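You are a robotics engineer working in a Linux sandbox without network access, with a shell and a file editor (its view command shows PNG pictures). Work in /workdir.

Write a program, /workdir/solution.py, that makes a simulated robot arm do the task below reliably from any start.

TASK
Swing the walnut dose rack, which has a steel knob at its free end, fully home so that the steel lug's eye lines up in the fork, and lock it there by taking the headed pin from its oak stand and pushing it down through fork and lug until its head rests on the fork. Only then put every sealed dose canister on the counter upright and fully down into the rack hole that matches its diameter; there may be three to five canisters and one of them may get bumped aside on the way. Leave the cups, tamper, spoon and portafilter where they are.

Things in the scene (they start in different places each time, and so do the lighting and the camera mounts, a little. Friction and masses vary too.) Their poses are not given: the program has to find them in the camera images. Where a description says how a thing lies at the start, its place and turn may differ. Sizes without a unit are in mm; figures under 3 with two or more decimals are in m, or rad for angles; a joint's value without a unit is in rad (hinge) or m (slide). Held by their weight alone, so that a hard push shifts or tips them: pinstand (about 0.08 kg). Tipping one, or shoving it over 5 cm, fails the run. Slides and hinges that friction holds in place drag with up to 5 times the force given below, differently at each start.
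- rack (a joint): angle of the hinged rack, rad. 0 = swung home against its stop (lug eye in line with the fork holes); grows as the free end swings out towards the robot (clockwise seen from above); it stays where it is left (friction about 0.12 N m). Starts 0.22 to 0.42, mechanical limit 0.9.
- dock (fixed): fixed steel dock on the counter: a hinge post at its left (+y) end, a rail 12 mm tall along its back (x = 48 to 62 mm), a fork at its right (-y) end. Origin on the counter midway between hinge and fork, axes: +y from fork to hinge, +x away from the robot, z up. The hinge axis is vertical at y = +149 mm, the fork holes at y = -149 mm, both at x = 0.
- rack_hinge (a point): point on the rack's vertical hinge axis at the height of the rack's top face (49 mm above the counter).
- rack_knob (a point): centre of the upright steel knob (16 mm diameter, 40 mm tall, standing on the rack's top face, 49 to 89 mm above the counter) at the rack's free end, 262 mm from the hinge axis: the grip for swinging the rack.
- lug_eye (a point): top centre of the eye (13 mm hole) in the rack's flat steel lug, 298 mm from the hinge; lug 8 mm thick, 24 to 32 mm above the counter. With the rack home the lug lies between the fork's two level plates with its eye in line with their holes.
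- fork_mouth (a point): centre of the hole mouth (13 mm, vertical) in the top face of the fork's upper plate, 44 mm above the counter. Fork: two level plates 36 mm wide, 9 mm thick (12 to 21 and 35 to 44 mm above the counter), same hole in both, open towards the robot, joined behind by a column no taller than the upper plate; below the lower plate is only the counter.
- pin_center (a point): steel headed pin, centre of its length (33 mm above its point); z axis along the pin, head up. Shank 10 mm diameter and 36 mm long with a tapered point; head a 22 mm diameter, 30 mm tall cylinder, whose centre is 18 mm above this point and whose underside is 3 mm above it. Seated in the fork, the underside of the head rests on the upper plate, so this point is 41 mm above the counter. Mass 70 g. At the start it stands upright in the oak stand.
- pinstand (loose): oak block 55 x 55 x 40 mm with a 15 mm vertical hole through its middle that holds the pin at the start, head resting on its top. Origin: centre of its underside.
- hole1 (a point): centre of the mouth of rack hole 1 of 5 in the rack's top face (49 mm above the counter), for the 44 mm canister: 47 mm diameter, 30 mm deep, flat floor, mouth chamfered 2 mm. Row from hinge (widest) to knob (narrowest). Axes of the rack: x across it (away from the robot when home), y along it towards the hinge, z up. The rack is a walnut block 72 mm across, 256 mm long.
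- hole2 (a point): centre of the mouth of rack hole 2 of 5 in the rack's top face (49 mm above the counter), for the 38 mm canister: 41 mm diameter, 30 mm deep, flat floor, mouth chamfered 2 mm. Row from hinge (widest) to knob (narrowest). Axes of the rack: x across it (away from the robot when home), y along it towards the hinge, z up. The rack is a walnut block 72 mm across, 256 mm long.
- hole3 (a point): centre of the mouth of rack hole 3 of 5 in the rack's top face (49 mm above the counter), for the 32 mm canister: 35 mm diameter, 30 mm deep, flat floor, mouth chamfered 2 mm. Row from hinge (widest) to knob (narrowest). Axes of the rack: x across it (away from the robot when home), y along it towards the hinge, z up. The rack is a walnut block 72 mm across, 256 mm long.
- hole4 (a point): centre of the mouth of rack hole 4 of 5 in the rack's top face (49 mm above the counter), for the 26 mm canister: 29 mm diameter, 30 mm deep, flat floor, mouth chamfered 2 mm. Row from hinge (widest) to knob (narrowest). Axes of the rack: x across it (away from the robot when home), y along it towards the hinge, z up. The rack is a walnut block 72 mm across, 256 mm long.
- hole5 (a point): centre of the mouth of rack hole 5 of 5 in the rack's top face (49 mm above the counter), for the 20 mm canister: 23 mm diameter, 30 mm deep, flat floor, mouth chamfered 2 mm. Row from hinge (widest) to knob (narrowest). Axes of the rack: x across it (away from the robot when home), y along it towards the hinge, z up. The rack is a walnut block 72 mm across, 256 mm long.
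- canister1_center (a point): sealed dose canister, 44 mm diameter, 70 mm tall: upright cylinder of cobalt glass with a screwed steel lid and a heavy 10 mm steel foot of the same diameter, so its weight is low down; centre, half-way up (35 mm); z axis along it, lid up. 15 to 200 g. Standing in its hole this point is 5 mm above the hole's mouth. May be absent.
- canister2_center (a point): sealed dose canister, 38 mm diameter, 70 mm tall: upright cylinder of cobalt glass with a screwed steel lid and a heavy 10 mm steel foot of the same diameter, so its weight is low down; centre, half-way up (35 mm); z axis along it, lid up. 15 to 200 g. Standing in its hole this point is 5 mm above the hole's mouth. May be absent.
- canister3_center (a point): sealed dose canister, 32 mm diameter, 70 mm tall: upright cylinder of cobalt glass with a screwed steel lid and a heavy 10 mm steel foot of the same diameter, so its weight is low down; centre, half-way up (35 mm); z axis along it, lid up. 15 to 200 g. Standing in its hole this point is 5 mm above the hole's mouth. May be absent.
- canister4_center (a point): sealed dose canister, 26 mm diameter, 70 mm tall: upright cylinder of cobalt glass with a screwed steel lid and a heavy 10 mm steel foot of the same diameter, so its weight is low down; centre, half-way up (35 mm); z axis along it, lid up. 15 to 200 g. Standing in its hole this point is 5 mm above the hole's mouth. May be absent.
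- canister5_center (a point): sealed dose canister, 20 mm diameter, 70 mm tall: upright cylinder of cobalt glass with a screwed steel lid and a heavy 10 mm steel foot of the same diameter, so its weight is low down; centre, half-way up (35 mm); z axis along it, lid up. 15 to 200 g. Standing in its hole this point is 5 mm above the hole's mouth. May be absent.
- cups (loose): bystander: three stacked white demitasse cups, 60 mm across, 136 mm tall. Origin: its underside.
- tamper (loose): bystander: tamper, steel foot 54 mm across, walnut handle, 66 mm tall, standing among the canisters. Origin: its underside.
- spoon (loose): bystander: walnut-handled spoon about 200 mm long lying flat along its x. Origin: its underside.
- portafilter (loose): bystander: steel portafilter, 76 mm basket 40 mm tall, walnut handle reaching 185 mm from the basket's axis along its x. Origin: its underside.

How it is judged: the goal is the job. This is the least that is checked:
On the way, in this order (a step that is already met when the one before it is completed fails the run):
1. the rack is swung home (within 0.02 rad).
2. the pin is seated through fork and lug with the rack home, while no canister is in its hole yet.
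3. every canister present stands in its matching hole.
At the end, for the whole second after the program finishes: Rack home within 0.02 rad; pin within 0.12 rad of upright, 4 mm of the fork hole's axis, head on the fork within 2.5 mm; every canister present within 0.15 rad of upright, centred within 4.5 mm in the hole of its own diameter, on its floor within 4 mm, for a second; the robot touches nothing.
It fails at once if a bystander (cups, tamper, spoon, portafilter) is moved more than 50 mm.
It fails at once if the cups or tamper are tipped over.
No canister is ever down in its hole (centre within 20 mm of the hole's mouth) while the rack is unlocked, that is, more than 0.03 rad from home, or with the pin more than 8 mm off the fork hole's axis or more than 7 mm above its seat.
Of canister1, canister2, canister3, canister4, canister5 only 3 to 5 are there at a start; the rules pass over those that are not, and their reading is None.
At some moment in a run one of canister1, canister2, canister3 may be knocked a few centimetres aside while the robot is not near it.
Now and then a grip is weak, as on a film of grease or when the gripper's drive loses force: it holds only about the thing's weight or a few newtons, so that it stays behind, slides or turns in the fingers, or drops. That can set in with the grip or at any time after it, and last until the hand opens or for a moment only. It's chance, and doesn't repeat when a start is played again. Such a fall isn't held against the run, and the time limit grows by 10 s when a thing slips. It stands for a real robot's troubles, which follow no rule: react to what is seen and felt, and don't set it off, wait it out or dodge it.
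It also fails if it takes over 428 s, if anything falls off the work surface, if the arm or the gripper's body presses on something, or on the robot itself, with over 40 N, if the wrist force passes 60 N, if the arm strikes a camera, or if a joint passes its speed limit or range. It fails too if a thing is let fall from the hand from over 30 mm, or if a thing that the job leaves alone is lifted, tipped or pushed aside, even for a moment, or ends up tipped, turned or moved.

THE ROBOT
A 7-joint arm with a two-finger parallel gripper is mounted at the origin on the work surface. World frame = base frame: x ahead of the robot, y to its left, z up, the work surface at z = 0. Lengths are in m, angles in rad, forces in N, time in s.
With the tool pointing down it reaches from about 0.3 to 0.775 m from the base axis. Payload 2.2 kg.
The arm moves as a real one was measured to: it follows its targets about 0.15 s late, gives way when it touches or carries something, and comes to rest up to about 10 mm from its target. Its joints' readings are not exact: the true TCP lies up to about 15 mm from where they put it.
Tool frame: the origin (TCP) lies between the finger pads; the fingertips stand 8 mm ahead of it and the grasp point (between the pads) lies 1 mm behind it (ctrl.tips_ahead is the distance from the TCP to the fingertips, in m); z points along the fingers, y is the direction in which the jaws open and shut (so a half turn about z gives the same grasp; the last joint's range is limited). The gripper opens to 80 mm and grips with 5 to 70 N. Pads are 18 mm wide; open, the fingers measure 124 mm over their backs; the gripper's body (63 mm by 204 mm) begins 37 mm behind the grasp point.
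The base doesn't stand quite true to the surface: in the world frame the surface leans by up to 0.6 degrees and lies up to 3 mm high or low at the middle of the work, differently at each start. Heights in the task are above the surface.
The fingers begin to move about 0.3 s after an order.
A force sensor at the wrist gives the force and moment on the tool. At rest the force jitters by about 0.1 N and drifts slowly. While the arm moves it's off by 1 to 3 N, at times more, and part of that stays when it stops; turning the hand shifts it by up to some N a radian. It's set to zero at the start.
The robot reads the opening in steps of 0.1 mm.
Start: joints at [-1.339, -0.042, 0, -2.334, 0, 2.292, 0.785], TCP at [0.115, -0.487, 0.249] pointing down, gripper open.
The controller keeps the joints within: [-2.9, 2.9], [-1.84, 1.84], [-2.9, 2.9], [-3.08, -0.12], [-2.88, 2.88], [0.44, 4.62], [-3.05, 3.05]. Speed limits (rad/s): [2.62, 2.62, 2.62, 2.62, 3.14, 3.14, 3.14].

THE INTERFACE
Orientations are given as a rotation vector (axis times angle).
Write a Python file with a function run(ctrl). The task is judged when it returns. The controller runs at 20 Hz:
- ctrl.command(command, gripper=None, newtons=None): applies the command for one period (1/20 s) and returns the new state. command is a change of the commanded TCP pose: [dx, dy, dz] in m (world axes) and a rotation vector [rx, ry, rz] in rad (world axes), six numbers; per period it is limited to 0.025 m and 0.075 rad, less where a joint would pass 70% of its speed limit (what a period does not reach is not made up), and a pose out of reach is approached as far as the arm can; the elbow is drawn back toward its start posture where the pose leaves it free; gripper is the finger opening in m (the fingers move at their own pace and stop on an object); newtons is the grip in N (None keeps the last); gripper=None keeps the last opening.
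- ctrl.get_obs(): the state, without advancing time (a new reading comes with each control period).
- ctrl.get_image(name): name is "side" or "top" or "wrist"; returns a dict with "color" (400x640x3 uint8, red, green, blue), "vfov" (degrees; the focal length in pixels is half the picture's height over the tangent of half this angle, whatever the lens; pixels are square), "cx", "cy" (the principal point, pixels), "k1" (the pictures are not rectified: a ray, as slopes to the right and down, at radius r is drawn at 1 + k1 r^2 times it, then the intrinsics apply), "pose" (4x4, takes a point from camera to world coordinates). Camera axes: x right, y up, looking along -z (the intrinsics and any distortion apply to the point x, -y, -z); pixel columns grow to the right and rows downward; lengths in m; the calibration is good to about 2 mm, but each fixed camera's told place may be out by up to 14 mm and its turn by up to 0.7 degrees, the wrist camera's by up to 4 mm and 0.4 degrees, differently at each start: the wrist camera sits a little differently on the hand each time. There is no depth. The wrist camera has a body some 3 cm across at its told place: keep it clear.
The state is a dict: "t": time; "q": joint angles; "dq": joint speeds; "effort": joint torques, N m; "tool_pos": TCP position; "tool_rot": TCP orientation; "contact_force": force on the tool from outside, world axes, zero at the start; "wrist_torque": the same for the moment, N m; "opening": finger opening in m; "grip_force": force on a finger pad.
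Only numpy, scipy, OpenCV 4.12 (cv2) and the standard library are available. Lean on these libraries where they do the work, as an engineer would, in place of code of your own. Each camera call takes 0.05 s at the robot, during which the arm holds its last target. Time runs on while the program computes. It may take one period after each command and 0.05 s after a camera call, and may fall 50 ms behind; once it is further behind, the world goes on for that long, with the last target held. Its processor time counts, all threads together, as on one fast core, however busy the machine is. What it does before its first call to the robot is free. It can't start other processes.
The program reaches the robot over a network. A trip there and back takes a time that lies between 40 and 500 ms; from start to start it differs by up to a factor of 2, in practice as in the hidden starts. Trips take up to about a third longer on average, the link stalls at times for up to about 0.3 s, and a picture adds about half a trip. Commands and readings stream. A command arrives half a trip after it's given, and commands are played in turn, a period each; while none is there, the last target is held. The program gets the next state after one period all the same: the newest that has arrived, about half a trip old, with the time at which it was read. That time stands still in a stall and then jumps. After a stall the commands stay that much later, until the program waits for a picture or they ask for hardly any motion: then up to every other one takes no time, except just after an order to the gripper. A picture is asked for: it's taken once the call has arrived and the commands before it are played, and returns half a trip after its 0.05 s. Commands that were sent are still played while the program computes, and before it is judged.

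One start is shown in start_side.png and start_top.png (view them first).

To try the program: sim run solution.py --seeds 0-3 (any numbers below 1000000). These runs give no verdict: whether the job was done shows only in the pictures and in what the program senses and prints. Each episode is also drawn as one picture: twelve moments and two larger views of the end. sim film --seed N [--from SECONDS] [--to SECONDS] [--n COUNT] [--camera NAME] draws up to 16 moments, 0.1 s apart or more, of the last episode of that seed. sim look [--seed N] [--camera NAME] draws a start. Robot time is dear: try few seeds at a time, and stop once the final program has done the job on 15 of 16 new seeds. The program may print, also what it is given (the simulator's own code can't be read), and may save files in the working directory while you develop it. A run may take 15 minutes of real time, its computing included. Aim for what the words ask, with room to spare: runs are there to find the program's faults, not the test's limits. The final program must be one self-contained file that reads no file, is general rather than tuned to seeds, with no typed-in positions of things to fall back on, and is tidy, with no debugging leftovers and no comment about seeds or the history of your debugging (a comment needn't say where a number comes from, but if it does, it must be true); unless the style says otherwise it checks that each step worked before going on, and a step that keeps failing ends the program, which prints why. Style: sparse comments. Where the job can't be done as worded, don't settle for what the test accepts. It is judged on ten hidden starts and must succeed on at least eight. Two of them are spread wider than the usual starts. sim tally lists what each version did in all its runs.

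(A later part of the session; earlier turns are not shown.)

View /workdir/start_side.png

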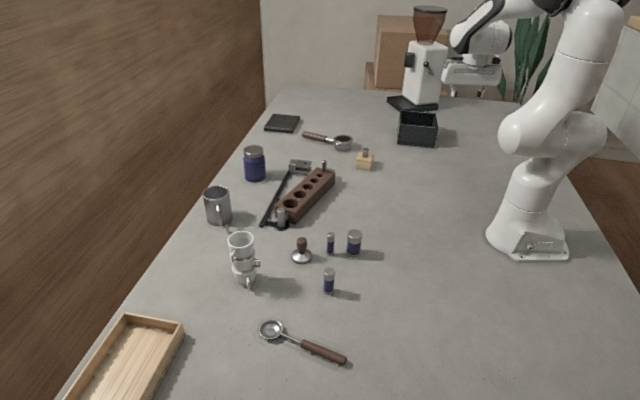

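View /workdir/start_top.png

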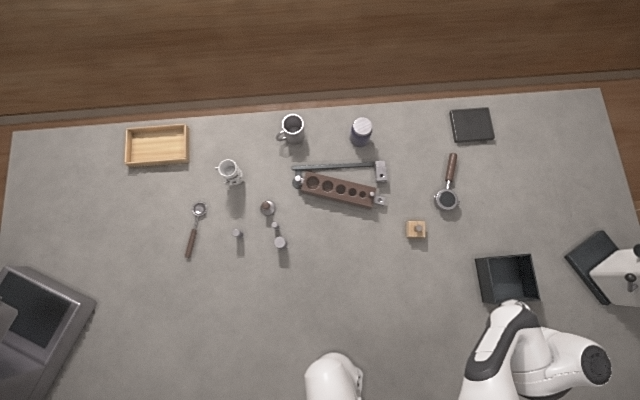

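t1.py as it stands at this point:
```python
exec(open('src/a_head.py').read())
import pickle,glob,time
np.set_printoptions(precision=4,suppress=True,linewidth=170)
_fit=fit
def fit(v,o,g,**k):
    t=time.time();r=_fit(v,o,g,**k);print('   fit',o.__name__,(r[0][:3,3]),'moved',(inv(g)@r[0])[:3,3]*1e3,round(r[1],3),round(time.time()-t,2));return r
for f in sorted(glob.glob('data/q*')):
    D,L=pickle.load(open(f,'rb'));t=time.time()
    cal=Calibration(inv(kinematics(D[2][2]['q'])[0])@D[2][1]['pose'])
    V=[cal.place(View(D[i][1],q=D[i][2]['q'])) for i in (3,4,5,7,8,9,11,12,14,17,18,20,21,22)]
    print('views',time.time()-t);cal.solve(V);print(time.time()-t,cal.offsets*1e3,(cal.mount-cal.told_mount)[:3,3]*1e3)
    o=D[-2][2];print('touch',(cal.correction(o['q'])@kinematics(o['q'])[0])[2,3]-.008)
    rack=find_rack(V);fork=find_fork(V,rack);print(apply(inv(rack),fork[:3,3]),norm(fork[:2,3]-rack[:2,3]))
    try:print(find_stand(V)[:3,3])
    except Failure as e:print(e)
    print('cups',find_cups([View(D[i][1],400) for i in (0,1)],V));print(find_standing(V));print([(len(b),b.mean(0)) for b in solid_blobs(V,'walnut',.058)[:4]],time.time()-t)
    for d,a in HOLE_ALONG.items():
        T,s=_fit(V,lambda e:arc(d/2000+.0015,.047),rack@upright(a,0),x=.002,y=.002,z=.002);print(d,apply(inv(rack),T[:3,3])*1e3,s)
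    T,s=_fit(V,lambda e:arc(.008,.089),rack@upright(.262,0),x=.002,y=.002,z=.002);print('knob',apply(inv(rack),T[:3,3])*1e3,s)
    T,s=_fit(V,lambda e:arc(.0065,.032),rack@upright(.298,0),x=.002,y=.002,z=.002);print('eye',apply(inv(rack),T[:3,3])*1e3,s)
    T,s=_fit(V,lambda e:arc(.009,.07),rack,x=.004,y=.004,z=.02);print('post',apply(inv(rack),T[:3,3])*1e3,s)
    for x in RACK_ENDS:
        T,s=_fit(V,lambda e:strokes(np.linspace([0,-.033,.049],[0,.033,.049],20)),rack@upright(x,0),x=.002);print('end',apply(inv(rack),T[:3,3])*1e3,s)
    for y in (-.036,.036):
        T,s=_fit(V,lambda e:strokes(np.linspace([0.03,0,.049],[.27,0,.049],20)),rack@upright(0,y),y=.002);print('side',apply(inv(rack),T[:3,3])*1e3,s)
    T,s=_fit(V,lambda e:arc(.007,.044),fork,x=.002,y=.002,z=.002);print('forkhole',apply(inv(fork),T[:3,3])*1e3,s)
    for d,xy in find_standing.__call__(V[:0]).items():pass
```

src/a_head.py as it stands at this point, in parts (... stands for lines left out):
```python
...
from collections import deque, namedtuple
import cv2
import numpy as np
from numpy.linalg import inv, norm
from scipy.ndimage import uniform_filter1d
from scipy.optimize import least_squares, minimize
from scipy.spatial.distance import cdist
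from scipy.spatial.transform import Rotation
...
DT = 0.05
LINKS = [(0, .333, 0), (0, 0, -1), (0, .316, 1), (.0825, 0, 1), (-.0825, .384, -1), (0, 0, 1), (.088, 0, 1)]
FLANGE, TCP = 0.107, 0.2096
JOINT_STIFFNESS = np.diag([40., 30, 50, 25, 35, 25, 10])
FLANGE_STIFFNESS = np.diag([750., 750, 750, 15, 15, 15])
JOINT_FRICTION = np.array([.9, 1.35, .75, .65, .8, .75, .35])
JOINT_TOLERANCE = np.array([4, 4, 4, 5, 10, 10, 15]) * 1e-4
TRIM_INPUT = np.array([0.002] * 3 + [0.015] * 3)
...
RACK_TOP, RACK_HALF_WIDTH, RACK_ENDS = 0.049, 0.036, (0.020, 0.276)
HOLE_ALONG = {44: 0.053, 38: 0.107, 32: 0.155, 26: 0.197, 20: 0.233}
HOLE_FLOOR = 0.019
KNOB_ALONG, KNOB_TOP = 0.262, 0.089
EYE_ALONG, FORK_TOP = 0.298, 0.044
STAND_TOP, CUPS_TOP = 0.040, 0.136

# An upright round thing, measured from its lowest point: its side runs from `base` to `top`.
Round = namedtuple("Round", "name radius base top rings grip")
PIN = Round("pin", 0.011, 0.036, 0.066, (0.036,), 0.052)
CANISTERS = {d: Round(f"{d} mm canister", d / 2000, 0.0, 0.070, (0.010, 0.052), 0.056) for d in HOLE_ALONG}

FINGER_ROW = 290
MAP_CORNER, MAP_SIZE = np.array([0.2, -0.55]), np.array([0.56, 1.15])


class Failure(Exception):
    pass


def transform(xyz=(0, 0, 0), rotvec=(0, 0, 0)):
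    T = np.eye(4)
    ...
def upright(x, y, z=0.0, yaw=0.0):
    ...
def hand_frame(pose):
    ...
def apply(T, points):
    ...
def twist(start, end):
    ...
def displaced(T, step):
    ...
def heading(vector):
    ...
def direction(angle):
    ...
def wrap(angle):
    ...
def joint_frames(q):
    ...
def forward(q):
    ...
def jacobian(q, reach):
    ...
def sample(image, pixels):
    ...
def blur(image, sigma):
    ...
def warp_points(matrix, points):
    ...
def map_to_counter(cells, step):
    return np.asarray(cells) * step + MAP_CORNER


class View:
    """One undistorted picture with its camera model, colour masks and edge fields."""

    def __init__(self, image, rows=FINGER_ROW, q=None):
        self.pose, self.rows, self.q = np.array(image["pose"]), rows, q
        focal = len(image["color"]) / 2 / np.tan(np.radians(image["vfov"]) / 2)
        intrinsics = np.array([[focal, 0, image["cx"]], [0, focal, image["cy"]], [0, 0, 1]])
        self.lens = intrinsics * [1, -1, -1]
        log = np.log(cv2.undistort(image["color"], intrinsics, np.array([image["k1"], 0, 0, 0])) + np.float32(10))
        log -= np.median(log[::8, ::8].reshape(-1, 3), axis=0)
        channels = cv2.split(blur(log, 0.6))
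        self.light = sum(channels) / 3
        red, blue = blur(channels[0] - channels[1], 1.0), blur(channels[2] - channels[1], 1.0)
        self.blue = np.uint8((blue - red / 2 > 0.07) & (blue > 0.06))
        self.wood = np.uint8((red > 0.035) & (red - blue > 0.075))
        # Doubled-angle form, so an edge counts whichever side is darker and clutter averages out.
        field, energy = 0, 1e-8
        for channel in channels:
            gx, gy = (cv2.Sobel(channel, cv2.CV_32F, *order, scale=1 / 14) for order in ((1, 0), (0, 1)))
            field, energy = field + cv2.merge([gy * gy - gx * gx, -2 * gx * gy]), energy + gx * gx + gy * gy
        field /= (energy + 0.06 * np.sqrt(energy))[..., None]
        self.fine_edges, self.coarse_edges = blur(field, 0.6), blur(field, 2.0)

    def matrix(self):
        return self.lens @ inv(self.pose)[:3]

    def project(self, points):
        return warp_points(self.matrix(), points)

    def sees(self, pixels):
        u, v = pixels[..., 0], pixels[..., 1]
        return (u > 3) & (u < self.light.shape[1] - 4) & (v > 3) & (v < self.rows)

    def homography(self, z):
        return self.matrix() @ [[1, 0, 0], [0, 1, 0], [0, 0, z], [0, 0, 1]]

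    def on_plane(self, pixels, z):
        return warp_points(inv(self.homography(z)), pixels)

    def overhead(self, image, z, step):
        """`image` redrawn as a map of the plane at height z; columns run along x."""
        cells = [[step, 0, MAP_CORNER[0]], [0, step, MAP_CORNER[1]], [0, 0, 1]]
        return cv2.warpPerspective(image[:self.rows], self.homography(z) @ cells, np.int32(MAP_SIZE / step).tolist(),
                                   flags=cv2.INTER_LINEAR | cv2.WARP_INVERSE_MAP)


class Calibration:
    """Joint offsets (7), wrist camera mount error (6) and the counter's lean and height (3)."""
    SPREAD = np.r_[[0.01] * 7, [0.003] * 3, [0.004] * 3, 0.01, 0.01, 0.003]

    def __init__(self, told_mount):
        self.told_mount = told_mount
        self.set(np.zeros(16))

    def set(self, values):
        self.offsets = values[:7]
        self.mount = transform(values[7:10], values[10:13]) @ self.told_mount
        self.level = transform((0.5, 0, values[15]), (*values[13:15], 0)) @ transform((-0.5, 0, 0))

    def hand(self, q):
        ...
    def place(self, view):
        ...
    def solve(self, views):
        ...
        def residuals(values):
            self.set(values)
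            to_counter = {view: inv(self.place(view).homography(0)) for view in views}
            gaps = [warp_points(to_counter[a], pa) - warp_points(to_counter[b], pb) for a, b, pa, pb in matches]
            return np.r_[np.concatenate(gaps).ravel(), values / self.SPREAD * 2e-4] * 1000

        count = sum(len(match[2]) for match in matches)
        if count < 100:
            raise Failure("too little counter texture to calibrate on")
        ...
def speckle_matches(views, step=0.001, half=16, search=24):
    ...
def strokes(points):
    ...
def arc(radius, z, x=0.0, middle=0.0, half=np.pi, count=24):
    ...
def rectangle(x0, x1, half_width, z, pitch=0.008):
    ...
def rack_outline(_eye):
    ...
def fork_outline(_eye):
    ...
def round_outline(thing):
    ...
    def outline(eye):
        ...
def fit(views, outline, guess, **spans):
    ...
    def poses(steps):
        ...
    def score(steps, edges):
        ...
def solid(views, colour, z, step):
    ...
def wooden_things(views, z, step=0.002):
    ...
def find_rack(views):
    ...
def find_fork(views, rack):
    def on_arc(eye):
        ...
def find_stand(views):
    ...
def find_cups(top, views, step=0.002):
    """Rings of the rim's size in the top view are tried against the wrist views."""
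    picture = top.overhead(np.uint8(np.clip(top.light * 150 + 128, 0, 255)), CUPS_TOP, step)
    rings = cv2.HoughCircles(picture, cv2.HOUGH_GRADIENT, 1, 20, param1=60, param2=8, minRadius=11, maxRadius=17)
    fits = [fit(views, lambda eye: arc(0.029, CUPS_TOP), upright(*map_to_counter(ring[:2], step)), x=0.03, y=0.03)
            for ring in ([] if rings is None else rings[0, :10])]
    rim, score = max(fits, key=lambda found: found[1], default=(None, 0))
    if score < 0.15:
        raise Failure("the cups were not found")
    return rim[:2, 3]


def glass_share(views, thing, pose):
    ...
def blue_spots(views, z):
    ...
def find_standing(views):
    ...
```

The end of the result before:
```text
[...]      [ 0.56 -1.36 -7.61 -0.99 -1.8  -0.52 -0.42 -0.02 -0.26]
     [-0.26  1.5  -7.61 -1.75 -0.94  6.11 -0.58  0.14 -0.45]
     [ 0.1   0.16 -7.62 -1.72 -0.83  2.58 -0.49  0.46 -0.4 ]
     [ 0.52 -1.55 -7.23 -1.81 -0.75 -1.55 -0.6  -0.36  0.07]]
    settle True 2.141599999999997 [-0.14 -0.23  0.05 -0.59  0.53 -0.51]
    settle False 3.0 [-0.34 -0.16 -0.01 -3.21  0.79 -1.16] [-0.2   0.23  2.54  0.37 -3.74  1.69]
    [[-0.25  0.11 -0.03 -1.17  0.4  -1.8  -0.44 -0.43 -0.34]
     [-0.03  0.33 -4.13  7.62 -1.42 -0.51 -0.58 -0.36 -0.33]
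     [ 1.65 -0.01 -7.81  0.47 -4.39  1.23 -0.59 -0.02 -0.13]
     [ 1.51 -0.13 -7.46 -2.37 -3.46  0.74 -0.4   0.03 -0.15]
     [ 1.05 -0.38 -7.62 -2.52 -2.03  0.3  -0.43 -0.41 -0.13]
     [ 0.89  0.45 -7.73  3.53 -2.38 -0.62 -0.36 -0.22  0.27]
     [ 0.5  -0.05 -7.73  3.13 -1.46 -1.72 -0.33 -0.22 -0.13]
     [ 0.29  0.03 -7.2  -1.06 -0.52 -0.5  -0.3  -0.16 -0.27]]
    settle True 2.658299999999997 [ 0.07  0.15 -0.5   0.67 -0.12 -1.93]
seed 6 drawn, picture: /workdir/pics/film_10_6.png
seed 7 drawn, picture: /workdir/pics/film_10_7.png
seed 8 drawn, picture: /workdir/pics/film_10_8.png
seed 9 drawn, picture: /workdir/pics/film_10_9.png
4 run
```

```bash
cd /workdir; sed -i 's/^JOINT_FRICTION.*/JOINT_FRICTION = np.array([.5, 1.4, .45, .68, .72, .85, .34])/' src/a_head.py; cat > t1.py <<'E'
exec(open('src/a_head.py').read())
import pickle,glob,time,sys
np.set_printoptions(precision=4,suppress=True,linewidth=170)
_fit=fit
def fit(v,o,g,**k):
    t=time.time();r=_fit(v,o,g,**k)
    if r[1]>.2 or o.__name__!='outline':print('   fit',o.__name__,(r[0][:3,3]),'moved',(inv(g)@r[0])[:3,3].round(4)*1e3,round(r[1],3),round(time.time()-t,2))
    return r
_gs=glass_share
def glass_share(*a): r=_gs(*a);print('   glass',a[1].name,r);return r
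def load(f,n=13):
    I,L=pickle.load(open(f,'rb'))[:2]
    cal=Calibration(inv(forward(L[0]['q']))@I[0][1]['pose'])
    def mk(n,im,k,rows=FINGER_ROW):
        q=L[min(k,len(L)-1)]['q'];v=View(im,rows,q+np.linalg.pinv(jacobian(q,TCP))@twist(forward(q),im['pose']@inv(cal.told_mount)));v.rgb=im['color'];return cal.place(v)
    V=[mk(*i) for i in I[2:2+n]];cal.solve(V);return I,L,cal,V,mk
if __name__=='__main__':
  for f in sorted(glob.glob('data/s*')):
    t=time.time();I,L,cal,V,mk=load(f);print(f,time.time()-t,cal.offsets*1e3,(cal.mount-cal.told_mount)[:3,3]*1e3)
    rack=find_rack(V);fork=find_fork(V,rack);print(norm(fork[:2,3]-rack[:2,3]))
    print(find_stand(V)[:3,3])
    cups=find_cups(View(I[1][1],400),V);print('cups',cups);S=find_standing(V);print(S);print([(len(b),b.mean(0)) for b in wooden_things(V,.058)[:4]],time.time()-t)
    for r in (.027,.028,.029,.03,.031): print('cupsr',r,_fit(V,lambda e:arc(r,.136),upright(*cups),x=.002,y=.002,z=.002)[1])
    d=max(S)
    print([(z,round(_fit(V,lambda e:arc(d/2000,z/1000,0,heading(e),.9,12),upright(*S[d]),x=.0001)[0][0,3]-S[d][0],4)) for z in()])
    def sc(o,T):
        tot=[]
        for v in V:
            m=o(apply(inv(T),v.pose[:3,3]));p=v.project(apply(T,m));ok=v.sees(p.mean(1));p=p[ok]
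            if len(p)<8:continue
            dd=p[:,1]-p[:,0];z=(dd[:,0]+1j*dd[:,1])**2;z/=abs(z);e=sample(v.fine_edges,p.mean(1)[None])[0];tot+=list(e[:,0]*z.real+e[:,1]*z.imag)
        return np.mean(tot)
    print(' '.join(f"{z}:{sc(lambda e:arc(d/2000,z/1000,0,heading(e),.9,12),upright(*S[d])):.2f}" for z in [*range(4,16),*range(44,60),*range(66,74)]))
  cv2.imwrite('m.png',cv2.resize(np.vstack([np.hstack([v.rgb[...,::-1] for v in V[i:i+4]]) for i in (0,4,8)]),None,fx=.75,fy=.75,interpolation=3))
E
python3 t1.py
```

View /workdir/m.png

```text
calibrated on 1551 patches, median error 0.11 mm
data/s1799219813_10818.pkl 2.0448732376098633 [-267.6538    8.477     4.9408   -2.7382   19.5077   -5.0651    0.5354] [-0.475   0.122   0.9556]
   fit rack_outline [0.6056 0.0338 0.    ] moved [0.1 1.8 0. ] 0.604 0.23
   fit on_arc [0.6056 0.0338 0.    ] moved [0. 0. 0.] 0.609 0.02
   fit fork_outline [ 0.5082 -0.2477  0.    ] moved [-0.2 -0.   0. ] 0.607 0.02
0.2978495134253808
   fit outline [ 0.4292 -0.5149  0.004 ] moved [ 5.5 -9.3  0. ] 0.404 0.02
[ 0.4292 -0.5149  0.004 ]
   fit <lambda> [ 0.5011 -0.4784  0.    ] moved [ 18.1 -11.4   0. ] 0.098 0.01
   fit <lambda> [0.6447 0.3012 0.    ] moved [-16.3  14.2   0. ] 0.165 0.01
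   fit <lambda> [ 0.5266 -0.4563  0.    ] moved [ 1.6 -1.3  0. ] 0.116 0.01
   fit <lambda> [0.521  0.3328 0.    ] moved [24.  31.8  0. ] 0.125 0.02
   fit <lambda> [0.5371 0.0613 0.    ] moved [ 30.1 -27.7   0. ] 0.065 0.02
   fit <lambda> [0.5011 0.2358 0.    ] moved [24.1 -9.2  0. ] 0.064 0.01
   fit <lambda> [0.515 0.475 0.   ] moved [0. 0. 0.] 0.0 0.0
   fit <lambda> [0.5379 0.1433 0.    ] moved [ -7.1 -13.7   0. ] 0.109 0.02
   fit <lambda> [ 0.5027 -0.1047  0.    ] moved [ 9.7 -5.7  0. ] 0.123 0.02
   fit <lambda> [ 0.4889 -0.0637  0.    ] moved [ 25.9 -14.7   0. ] 0.105 0.02
cups [0.6447 0.3012]
   fit outline [0.4635 0.0702 0.    ] moved [ 5.5 -0.9  0. ] 0.375 0.02
   fit outline [0.4631 0.0731 0.    ] moved [5.2 1.9 0. ] 0.289 0.02
   glass 26 mm canister 0.9750000000000001
   fit outline [0.4124 0.1196 0.    ] moved [-14.7   2.    0. ] 0.346 0.03
   fit outline [0.4149 0.121  0.    ] moved [-12.2   3.4   0. ] 0.243 0.03
   glass 38 mm canister 0.9375
   fit outline [0.6049 0.3308 0.    ] moved [9.7 4.4 0. ] 0.207 0.03
   fit outline [0.601  0.3313 0.    ] moved [5.8 4.9 0. ] 0.465 0.02
   glass 20 mm canister 1.0
   fit outline [0.5015 0.111  0.    ] moved [ 16.1 -12.2   0. ] 0.264 0.05
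   fit outline [0.5003 0.1137 0.    ] moved [14.9 -9.5  0. ] 0.218 0.05
   glass 44 mm canister 0.575
   fit outline [ 0.3793 -0.6113  0.    ] moved [-23.3   4.5   0. ] 0.243 0.01
   glass 44 mm canister 0.0
   glass 20 mm canister 0.0
   fit outline [ 0.3786 -0.6099  0.    ] moved [-4.2 16.7  0. ] 0.243 0.01
   glass 44 mm canister 0.0
{26: array([0.4635, 0.0702]), 38: array([0.4124, 0.1196]), 20: array([0.601 , 0.3313]), 44: array([0.5015, 0.111 ])}
[(4202, array([ 0.5221, -0.0847])), (362, array([ 0.4223, -0.5078])), (166, array([0.5938, 0.1897]))] 6.2524871826171875
cupsr 0.027 0.1476476639509201
cupsr 0.028 0.14462317526340485
cupsr 0.029 0.11520059406757355
cupsr 0.03 0.10997216403484344
cupsr 0.031 0.09675350040197372
[]
4:0.20 5:0.21 6:0.22 7:0.23 8:0.24 9:0.25 10:0.26 11:0.26 12:0.26 13:0.26 14:0.25 15:0.23 44:0.13 45:0.15 46:0.18 47:0.20 48:0.23 49:0.26 50:0.27 51:0.28 52:0.28 53:0.27 54:0.25 55:0.22 56:0.19 57:0.16 58:0.14 59:0.13 66:0.30 67:0.35 68:0.39 69:0.42 70:0.44 71:0.45 72:0.45 73:0.44
calibrated on 1846 patches, median error 0.12 mm
data/s1799219818_10815.pkl 1.8419747352600098 [-4.1876  8.8028  3.5792 -2.3986 19.4373 -4.9715 -1.6795] [-0.4063 -2.7035  2.8606]
   fit rack_outline [ 0.6491 -0.0302  0.    ] moved [0.2 0.1 0. ] 0.554 0.15
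   fit on_arc [ 0.6491 -0.0302  0.    ] moved [-0. -0.  0.] 0.544 0.01
   fit fork_outline [ 0.6377 -0.328   0.    ] moved [-0.  0.  0.] 0.548 0.01
0.298
   fit outline [ 0.4537 -0.4     0.004 ] moved [ 1.6 -1.   0. ] 0.367 0.01
[ 0.4537 -0.4     0.004 ]
   fit <lambda> [ 0.563 -0.457  0.   ] moved [0. 0. 0.] 0.0 0.0
   fit <lambda> [ 0.4561 -0.3766  0.    ] moved [ 13.1 -19.6   0. ] 0.053 0.02
   fit <lambda> [0.6675 0.2108 0.    ] moved [ 4.5 -2.2  0. ] 0.627 0.01
   fit <lambda> [ 0.739 -0.133  0.   ] moved [0. 0. 0.] 0.0 0.0
   fit <lambda> [0.534  0.1946 0.    ] moved [-7.  23.6  0. ] 0.101 0.01
   fit <lambda> [ 0.5979 -0.0246  0.    ] moved [-13.1   4.4   0. ] 0.113 0.02
   fit <lambda> [ 0.5653 -0.1243  0.    ] moved [ -1.7 -15.3   0. ] 0.059 0.02
   fit <lambda> [ 0.5609 -0.1231  0.    ] moved [11.9 23.9  0. ] 0.058 0.02
   fit <lambda> [0.5282 0.4474 0.    ] moved [-16.8  -7.6   0. ] 0.147 0.01
   fit <lambda> [ 0.5949 -0.0765  0.    ] moved [-4.1 -5.5  0. ] 0.068 0.02
cups [0.6675 0.2108]
   fit outline [0.4769 0.4825 0.    ] moved [17.5  5.3  0. ] 0.234 0.02
   fit outline [0.4728 0.4803 0.    ] moved [13.3  3.1  0. ] 0.43 0.02
   fit outline [0.4705 0.4773 0.    ] moved [11.1  0.1  0. ] 0.307 0.02
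   fit outline [0.4678 0.4756 0.    ] moved [ 8.4 -1.6  0. ] 0.25 0.01
   glass 38 mm canister 1.0
   fit outline [0.5824 0.2798 0.    ] moved [14.2  7.9  0. ] 0.239 0.04
   fit outline [0.5772 0.2788 0.    ] moved [8.9 7.  0. ] 0.39 0.03
   fit outline [0.5748 0.2771 0.    ] moved [6.5 5.2 0. ] 0.298 0.02
   fit outline [0.5711 0.2765 0.    ] moved [2.8 4.6 0. ] 0.203 0.02
   glass 32 mm canister 0.9833333333333334
   fit outline [0.607  0.0389 0.    ] moved [ 1.4 10.4  0. ] 0.201 0.03
   fit outline [0.6069 0.035  0.    ] moved [1.2 6.5 0. ] 0.425 0.03
   glass 20 mm canister 0.9916666666666667
   fit outline [0.5825 0.2797 0.    ] moved [ 2.2 32.1  0. ] 0.218 0.03
   fit outline [0.5772 0.2786 0.    ] moved [-3.1 31.   0. ] 0.359 0.05
   glass 32 mm canister 0.9666666666666667
{38: array([0.4728, 0.4803]), 32: array([0.5772, 0.2788]), 20: array([0.6069, 0.035 ])}
[(3919, array([ 0.5865, -0.1571])), (222, array([ 0.4483, -0.3827])), (215, array([ 0.6517, -0.4161])), (148, array([0.5698, 0.1941]))] 4.978150129318237
cupsr 0.027 0.6648702025413513
cupsr 0.028 0.6642869114875793
cupsr 0.029 0.6646212935447693
cupsr 0.03 0.6362796425819397
cupsr 0.031 0.6360952258110046
[]
4:0.45 5:0.42 6:0.36 7:0.30 8:0.27 9:0.28 10:0.35 11:0.44 12:0.54 13:0.60 14:0.61 15:0.56 44:0.01 45:0.03 46:0.08 47:0.14 48:0.26 49:0.41 50:0.55 51:0.64 52:0.65 53:0.61 54:0.50 55:0.36 56:0.22 57:0.13 58:0.06 59:0.02 66:0.12 67:0.28 68:0.44 69:0.52 70:0.48 71:0.39 72:0.34 73:0.35
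calibrated on 1405 patches, median error 0.13 mm
data/s1799219826_10821.pkl 1.6778564453125 [ 2.0682  9.0604  3.9261 -2.5638 19.6145 -4.7439 -2.9189] [ 0.3528 -2.5922  1.7667]
   fit rack_outline [0.5761 0.1164 0.    ] moved [ 0.2 -0.5  0. ] 0.543 0.34
   fit on_arc [0.5761 0.1164 0.    ] moved [0. 0. 0.] 0.599 0.04
   fit fork_outline [ 0.5963 -0.1808  0.    ] moved [-0.1 -0.   0. ] 0.594 0.04
0.29791765747447135
   fit outline [ 0.4729 -0.2685  0.004 ] moved [0.3 0.6 0. ] 0.355 0.04
[ 0.4729 -0.2685  0.004 ]
   fit <lambda> [0.4043 0.2975 0.    ] moved [-18.7  18.5   0. ] 0.079 0.01
   fit <lambda> [ 0.5409 -0.4548  0.    ] moved [-20.1 -29.8   0. ] 0.13 0.01
   fit <lambda> [0.7144 0.266  0.    ] moved [-8.6  1.   0. ] 0.62 0.01
   fit <lambda> [0.5442 0.0005 0.    ] moved [23.2 15.5  0. ] 0.088 0.02
   fit <lambda> [0.6235 0.4636 0.    ] moved [28.5 24.6  0. ] 0.146 0.01
   fit <lambda> [ 0.4984 -0.265   0.    ] moved [ 29.4 -28.    0. ] 0.09 0.01
   fit <lambda> [0.5644 0.0692 0.    ] moved [ 3.4 -5.8  0. ] 0.08 0.01
   fit <lambda> [ 0.561 -0.473  0.   ] moved [0. 0. 0.] 0.0 0.0
   fit <lambda> [ 0.5796 -0.1617  0.    ] moved [-23.4   5.3   0. ] 0.08 0.02
   fit <lambda> [0.7065 0.2525 0.    ] moved [ 7.5 29.5  0. ] 0.134 0.01
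cups [0.7144 0.266 ]
   fit outline [0.4467 0.0747 0.    ] moved [-9.2  9.2  0. ] 0.307 0.06
   fit outline [0.4497 0.0746 0.    ] moved [-6.2  9.1  0. ] 0.201 0.06
   glass 32 mm canister 0.5416666666666666
   fit outline [0.4998 0.3161 0.    ] moved [-3.4  6.2  0. ] 0.353 0.04
   fit outline [0.4987 0.3134 0.    ] moved [-4.5  3.5  0. ] 0.26 0.04
   glass 26 mm canister 0.8333333333333334
   fit outline [0.4466 0.0748 0.    ] moved [ 22.1 -29.5   0. ] 0.289 0.04
   glass 32 mm canister 0.5416666666666666
   fit outline [0.4935 0.1815 0.    ] moved [-9.2 11.1  0. ] 0.347 0.03
   fit outline [0.4909 0.183  0.    ] moved [-11.7  12.5   0. ] 0.237 0.03
   glass 38 mm canister 1.0
   fit outline [0.5989 0.2619 0.    ] moved [-4.8 19.7  0. ] 0.313 0.02
   glass 20 mm canister 0.9
   fit outline [0.3594 0.356  0.    ] moved [ 13.8 -11.8   0. ] 0.42 0.02
   fit outline [0.36   0.3533 0.    ] moved [ 14.4 -14.4   0. ] 0.307 0.02
   fit outline [0.3607 0.3501 0.    ] moved [ 15.1 -17.7   0. ] 0.241 0.02
   glass 44 mm canister 0.7
   fit outline [0.5758 0.1173 0.    ] moved [ 14.4 -21.7   0. ] 0.227 0.03
   glass 20 mm canister 0.0
{32: array([0.4467, 0.0747]), 26: array([0.4998, 0.3161]), 38: array([0.4935, 0.1815]), 20: array([0.5989, 0.2619]), 44: array([0.3594, 0.356 ])}
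[(4038, array([ 0.5352, -0.0218])), (550, array([ 0.4767, -0.2649])), (147, array([0.418 , 0.3032]))] 7.061811923980713
cupsr 0.027 0.6545507311820984
cupsr 0.028 0.6423676609992981
cupsr 0.029 0.6623497009277344
cupsr 0.03 0.6422382593154907
cupsr 0.031 0.49274078011512756
[]
4:0.14 5:0.15 6:0.16 7:0.17 8:0.18 9:0.18 10:0.19 11:0.21 12:0.21 13:0.19 14:0.17 15:0.16 44:0.18 45:0.19 46:0.20 47:0.21 48:0.22 49:0.24 50:0.26 51:0.28 52:0.31 53:0.34 54:0.36 55:0.38 56:0.39 57:0.40 58:0.40 59:0.39 66:0.46 67:0.48 68:0.52 69:0.55 70:0.58 71:0.60 72:0.61 73:0.61
calibrated on 1955 patches, median error 0.13 mm
data/s1799219830_10819.pkl 2.482025623321533 [ 1.8101  9.4192  3.5456 -1.9216 19.411  -4.9291 -5.5863] [0.7142 0.6281 1.1002]
   fit rack_outline [0.6532 0.0582 0.    ] moved [ 0.7 -0.2  0. ] 0.533 0.22
   fit on_arc [0.6532 0.0582 0.    ] moved [ 0. -0.  0.] 0.601 0.01
   fit fork_outline [ 0.6738 -0.2387  0.    ] moved [-0.4  0.   0. ] 0.599 0.02
0.29764975828043394
   fit outline [ 0.3858 -0.4491  0.004 ] moved [-0.2 -4.1  0. ] 0.417 0.02
[ 0.3858 -0.4491  0.004 ]
   fit <lambda> [ 0.5212 -0.4467  0.    ] moved [  4.2 -31.7   0. ] 0.192 0.01
   fit <lambda> [0.5893 0.4201 0.    ] moved [ 4.3 21.1  0. ] 0.118 0.01
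   fit <lambda> [0.5462 0.1656 0.    ] moved [  7.2 -29.4   0. ] 0.106 0.01
   fit <lambda> [0.7155 0.252  0.    ] moved [30.5 25.   0. ] 0.479 0.01
   fit <lambda> [ 0.3771 -0.438   0.    ] moved [  6.1 -23.    0. ] 0.155 0.01
   fit <lambda> [0.718  0.2537 0.    ] moved [-7.   6.7  0. ] 0.658 0.01
   fit <lambda> [0.6091 0.0612 0.    ] moved [-11.9  30.2   0. ] 0.122 0.02
   fit <lambda> [0.751 0.089 0.   ] moved [0. 0. 0.] 0.0 0.0
   fit <lambda> [ 0.653 -0.219  0.   ] moved [0. 0. 0.] 0.0 0.0
   fit <lambda> [0.5519 0.1611 0.    ] moved [-29.1  -9.9   0. ] 0.119 0.01
cups [0.718  0.2537]
   fit outline [0.574  0.1528 0.    ] moved [-10.8  11.7   0. ] 0.21 0.04
   fit outline [0.5783 0.1521 0.    ] moved [-6.5 11.1  0. ] 0.392 0.04
   fit outline [0.5798 0.1505 0.    ] moved [-5.   9.4  0. ] 0.288 0.03
   glass 38 mm canister 1.0
   fit outline [0.4971 0.4025 0.    ] moved [7.7 8.8 0. ] 0.228 0.03
   fit outline [0.4931 0.4034 0.    ] moved [3.7 9.8 0. ] 0.409 0.03
   fit outline [0.4906 0.4041 0.    ] moved [ 1.2 10.4  0. ] 0.316 0.03
   fit outline [0.4872 0.403  0.    ] moved [-2.1  9.4  0. ] 0.232 0.02
   glass 32 mm canister 1.0
   fit outline [0.4064 0.2612 0.    ] moved [-3.4  4.6  0. ] 0.378 0.03
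   glass 20 mm canister 0.86
   glass 44 mm canister 0.05
   glass 44 mm canister 0.0
{38: array([0.5783, 0.1521]), 32: array([0.4931, 0.4034]), 20: array([0.4064, 0.2612])}
[(4099, array([ 0.6061, -0.0794])), (333, array([ 0.3914, -0.435 ])), (170, array([0.5622, 0.2298]))] 6.282226324081421
cupsr 0.027 0.6105154752731323
cupsr 0.028 0.6627418994903564
cupsr 0.029 0.6600916981697083
cupsr 0.03 0.6625570058822632
cupsr 0.031 0.6617308259010315
[]
4:0.35 5:0.34 6:0.34 7:0.36 8:0.37 9:0.38 10:0.39 11:0.45 12:0.51 13:0.52 14:0.47 15:0.40 44:0.04 45:0.06 46:0.09 47:0.15 48:0.22 49:0.32 50:0.42 51:0.49 52:0.50 53:0.46 54:0.38 55:0.34 56:0.28 57:0.22 58:0.18 59:0.15 66:0.28 67:0.35 68:0.47 69:0.58 70:0.62 71:0.59 72:0.56 73:0.54
```

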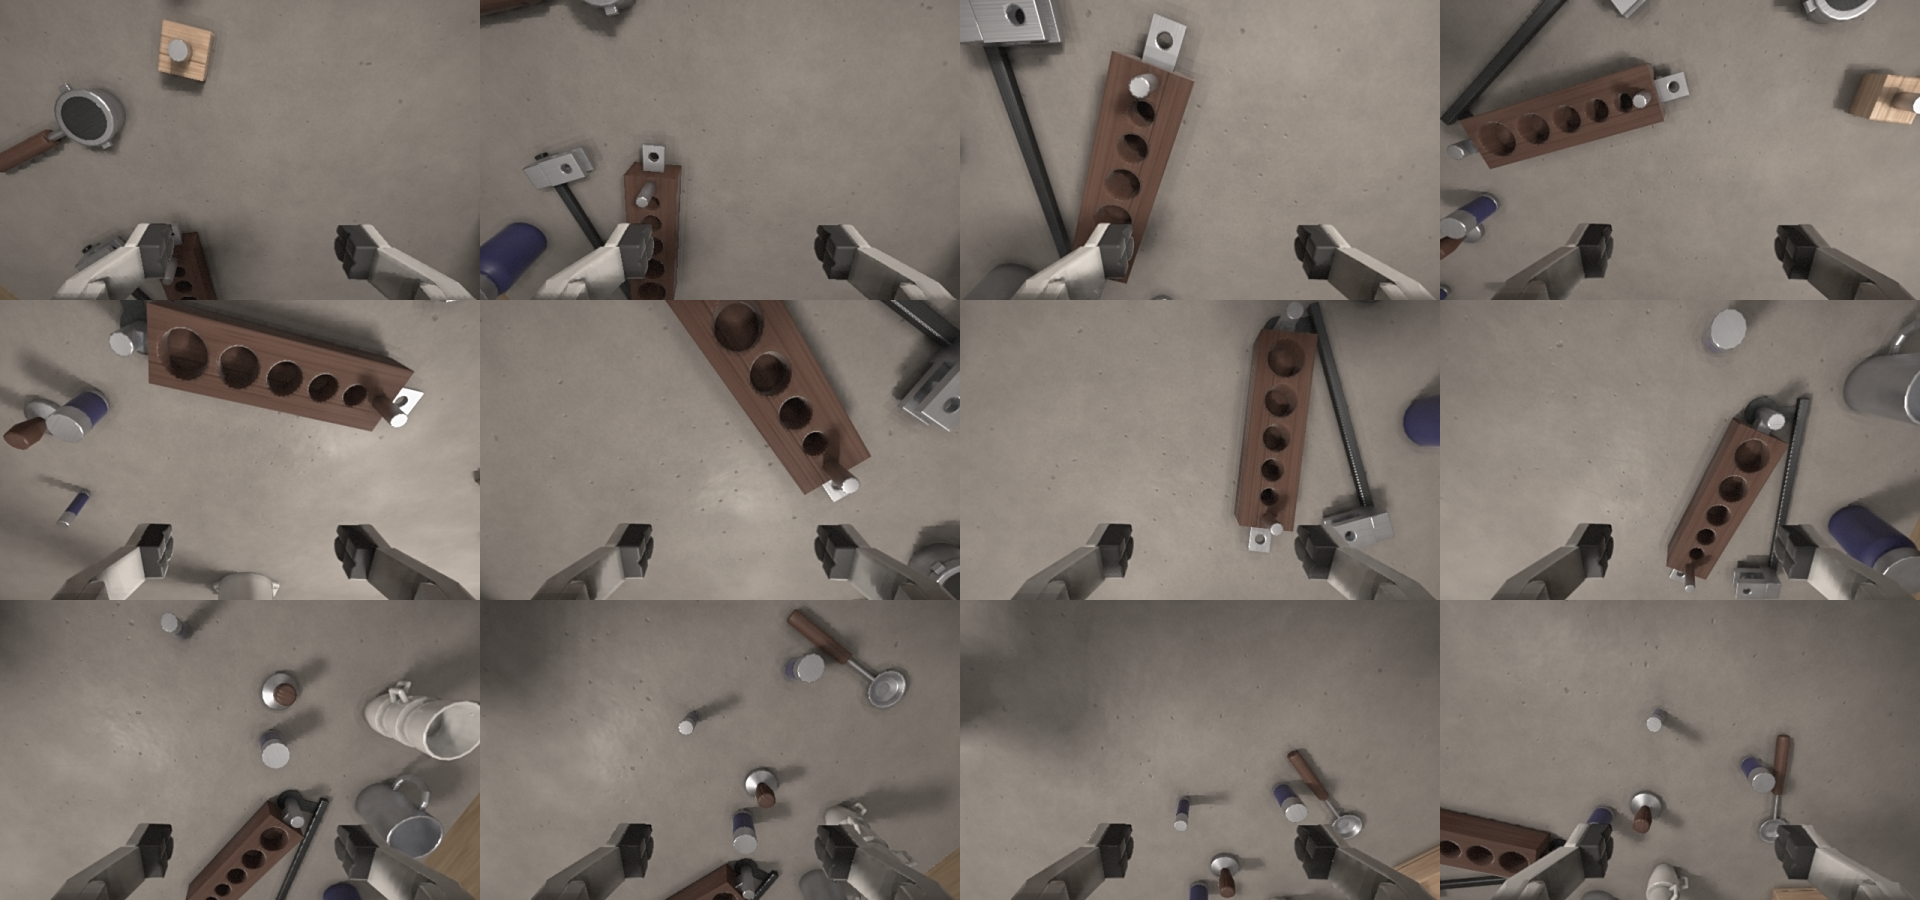

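```bash
cd /workdir; python3 - <<'E'
s=open('src/a_head.py').read()
s=s.replace('"""Joint offsets (7), wrist','"""Offsets of joints 2 to 7, wrist').replace("[0.01] * 7","[0.015] * 6").replace("np.zeros(16)","np.zeros(15)")
s=s.replace("values[:7]","np.r_[0, values[:6]]").replace("values[7:10], values[10:13]","values[6:9], values[9:12]").replace("values[15]), (*values[13:15]","values[14]), (*values[12:14]")
s=s.replace('''            return np.r_[np.concatenate(gaps).ravel(), values / self.SPREAD * 2e-4] * 1000
''','''            gaps = np.concatenate(gaps).ravel() * 1000
            return np.r_[gaps / (1 + (gaps / 0.3) ** 2) ** 0.25, 0.2 * values / self.SPREAD]
''').replace('''        values = np.zeros(15)
        for loss in ("linear", "soft_l1"):
            values = least_squares(residuals, values, loss=loss, f_scale=0.2, x_scale=self.SPREAD, ftol=1e-4).x
''','''        values = least_squares(residuals, np.zeros(15), x_scale=self.SPREAD, ftol=1e-5).x
''')
s=s.replace("(0.010, 0.052)","(0.013, 0.052)").replace("np.array([0.2, -0.55]), np.array([0.56, 1.15])","np.array([0.2, -0.62]), np.array([0.66, 1.28])").replace('''    if score < 0.15:
        raise Failure("the cups''','''    if score < 0.3:
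        raise Failure("the cups''')
open('src/a_head.py','w').write(s)
E
cat > t3.py <<'E'
exec(open('t1.py').read().split("if __name__")[0])
ims=[]
for f in sorted(glob.glob('data/s*')):
    I,L,cal,V,mk=load(f);print(cal.offsets*1e3);top=View(I[1][1],400)
    rack=find_rack(V)
    ims.append(cv2.resize(top.overhead(I[1][1]['color'][...,::-1].copy(),.1,.001).transpose(1,0,2)[::-1,::-1],None,fx=1,fy=1)[:400])
    for name,g in(('jar',(.8,-.12)),('mug',(.8,.12))):
        R=[]
        for r in np.arange(.026,.048,.002):
          for z in np.arange(.07,.14,.006):
            T,s=_fit(V+[top],lambda e:arc(r,z),upright(*g),x=.05,y=.06);R.append((round(s,2),round(r,3),round(z,3),T[:2,3]))
        print(name,sorted(R,key=lambda a:-a[0])[:3])
cv2.imwrite('m.png',np.vstack(ims))
E
python3 t3.py
```

View /workdir/m.png

```text
calibrated on 1672 patches, median error 0.11 mm
[ 0.      8.6666  4.9146 -2.3843 19.5364 -5.2398  0.5263]
   fit rack_outline [0.5752 0.1927 0.    ] moved [-0.  3.  0.] 0.604 0.28
jar [(np.float64(0.42), np.float64(0.028), np.float64(0.07), array([ 0.8529, -0.1818])), (np.float64(0.42), np.float64(0.028), np.float64(0.076), array([ 0.8498, -0.1807])), (np.float64(0.42), np.float64(0.028), np.float64(0.082), array([ 0.8467, -0.18  ]))]
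mug [(np.float64(0.73), np.float64(0.03), np.float64(0.13), array([0.8418, 0.1342])), (np.float64(0.73), np.float64(0.03), np.float64(0.136), array([0.8386, 0.1334])), (np.float64(0.73), np.float64(0.032), np.float64(0.094), array([0.8611, 0.1398]))]
calibrated on 1912 patches, median error 0.11 mm
[ 0.      8.8768  3.5416 -2.336  19.4609 -5.023  -1.8299]
   fit rack_outline [ 0.6492 -0.0276  0.    ] moved [ 0.4 -0.   0. ] 0.554 0.17
jar [(np.float64(0.54), np.float64(0.032), np.float64(0.094), array([ 0.7994, -0.1508])), (np.float64(0.54), np.float64(0.032), np.float64(0.1), array([ 0.7969, -0.1501])), (np.float64(0.54), np.float64(0.032), np.float64(0.106), array([ 0.7942, -0.1492]))]
mug [(np.float64(0.5), np.float64(0.032), np.float64(0.07), array([0.8177, 0.0741])), (np.float64(0.5), np.float64(0.032), np.float64(0.076), array([0.815 , 0.0738])), (np.float64(0.5), np.float64(0.032), np.float64(0.082), array([0.8123, 0.0735]))]
calibrated on 1550 patches, median error 0.13 mm
[ 0.      9.4685  3.7217 -1.9797 19.6058 -5.08   -3.1493]
   fit rack_outline [0.5765 0.1151 0.    ] moved [-0.  -0.5  0. ] 0.543 0.26
jar [(np.float64(0.39), np.float64(0.026), np.float64(0.13), array([ 0.8309, -0.1724])), (np.float64(0.39), np.float64(0.026), np.float64(0.136), array([ 0.8283, -0.1714])), (np.float64(0.39), np.float64(0.028), np.float64(0.07), array([ 0.8606, -0.183 ]))]
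mug [(np.float64(0.63), np.float64(0.032), np.float64(0.07), array([0.8397, 0.0934])), (np.float64(0.63), np.float64(0.032), np.float64(0.076), array([0.8369, 0.093 ])), (np.float64(0.63), np.float64(0.032), np.float64(0.082), array([0.8338, 0.0923]))]
calibrated on 2012 patches, median error 0.13 mm
[ 0.      9.5199  3.4425 -1.986  19.4445 -4.9829 -5.9582]
   fit rack_outline [0.6532 0.057  0.    ] moved [0.3 0.2 0. ] 0.533 0.19
jar [(np.float64(0.69), np.float64(0.032), np.float64(0.112), array([ 0.8396, -0.1275])), (np.float64(0.69), np.float64(0.032), np.float64(0.118), array([ 0.8369, -0.1267])), (np.float64(0.69), np.float64(0.032), np.float64(0.124), array([ 0.834 , -0.1259]))]
mug [(np.float64(0.61), np.float64(0.032), np.float64(0.07), array([0.8104, 0.0989])), (np.float64(0.61), np.float64(0.032), np.float64(0.076), array([0.8079, 0.0984])), (np.float64(0.61), np.float64(0.032), np.float64(0.082), array([0.8053, 0.0981]))]
```

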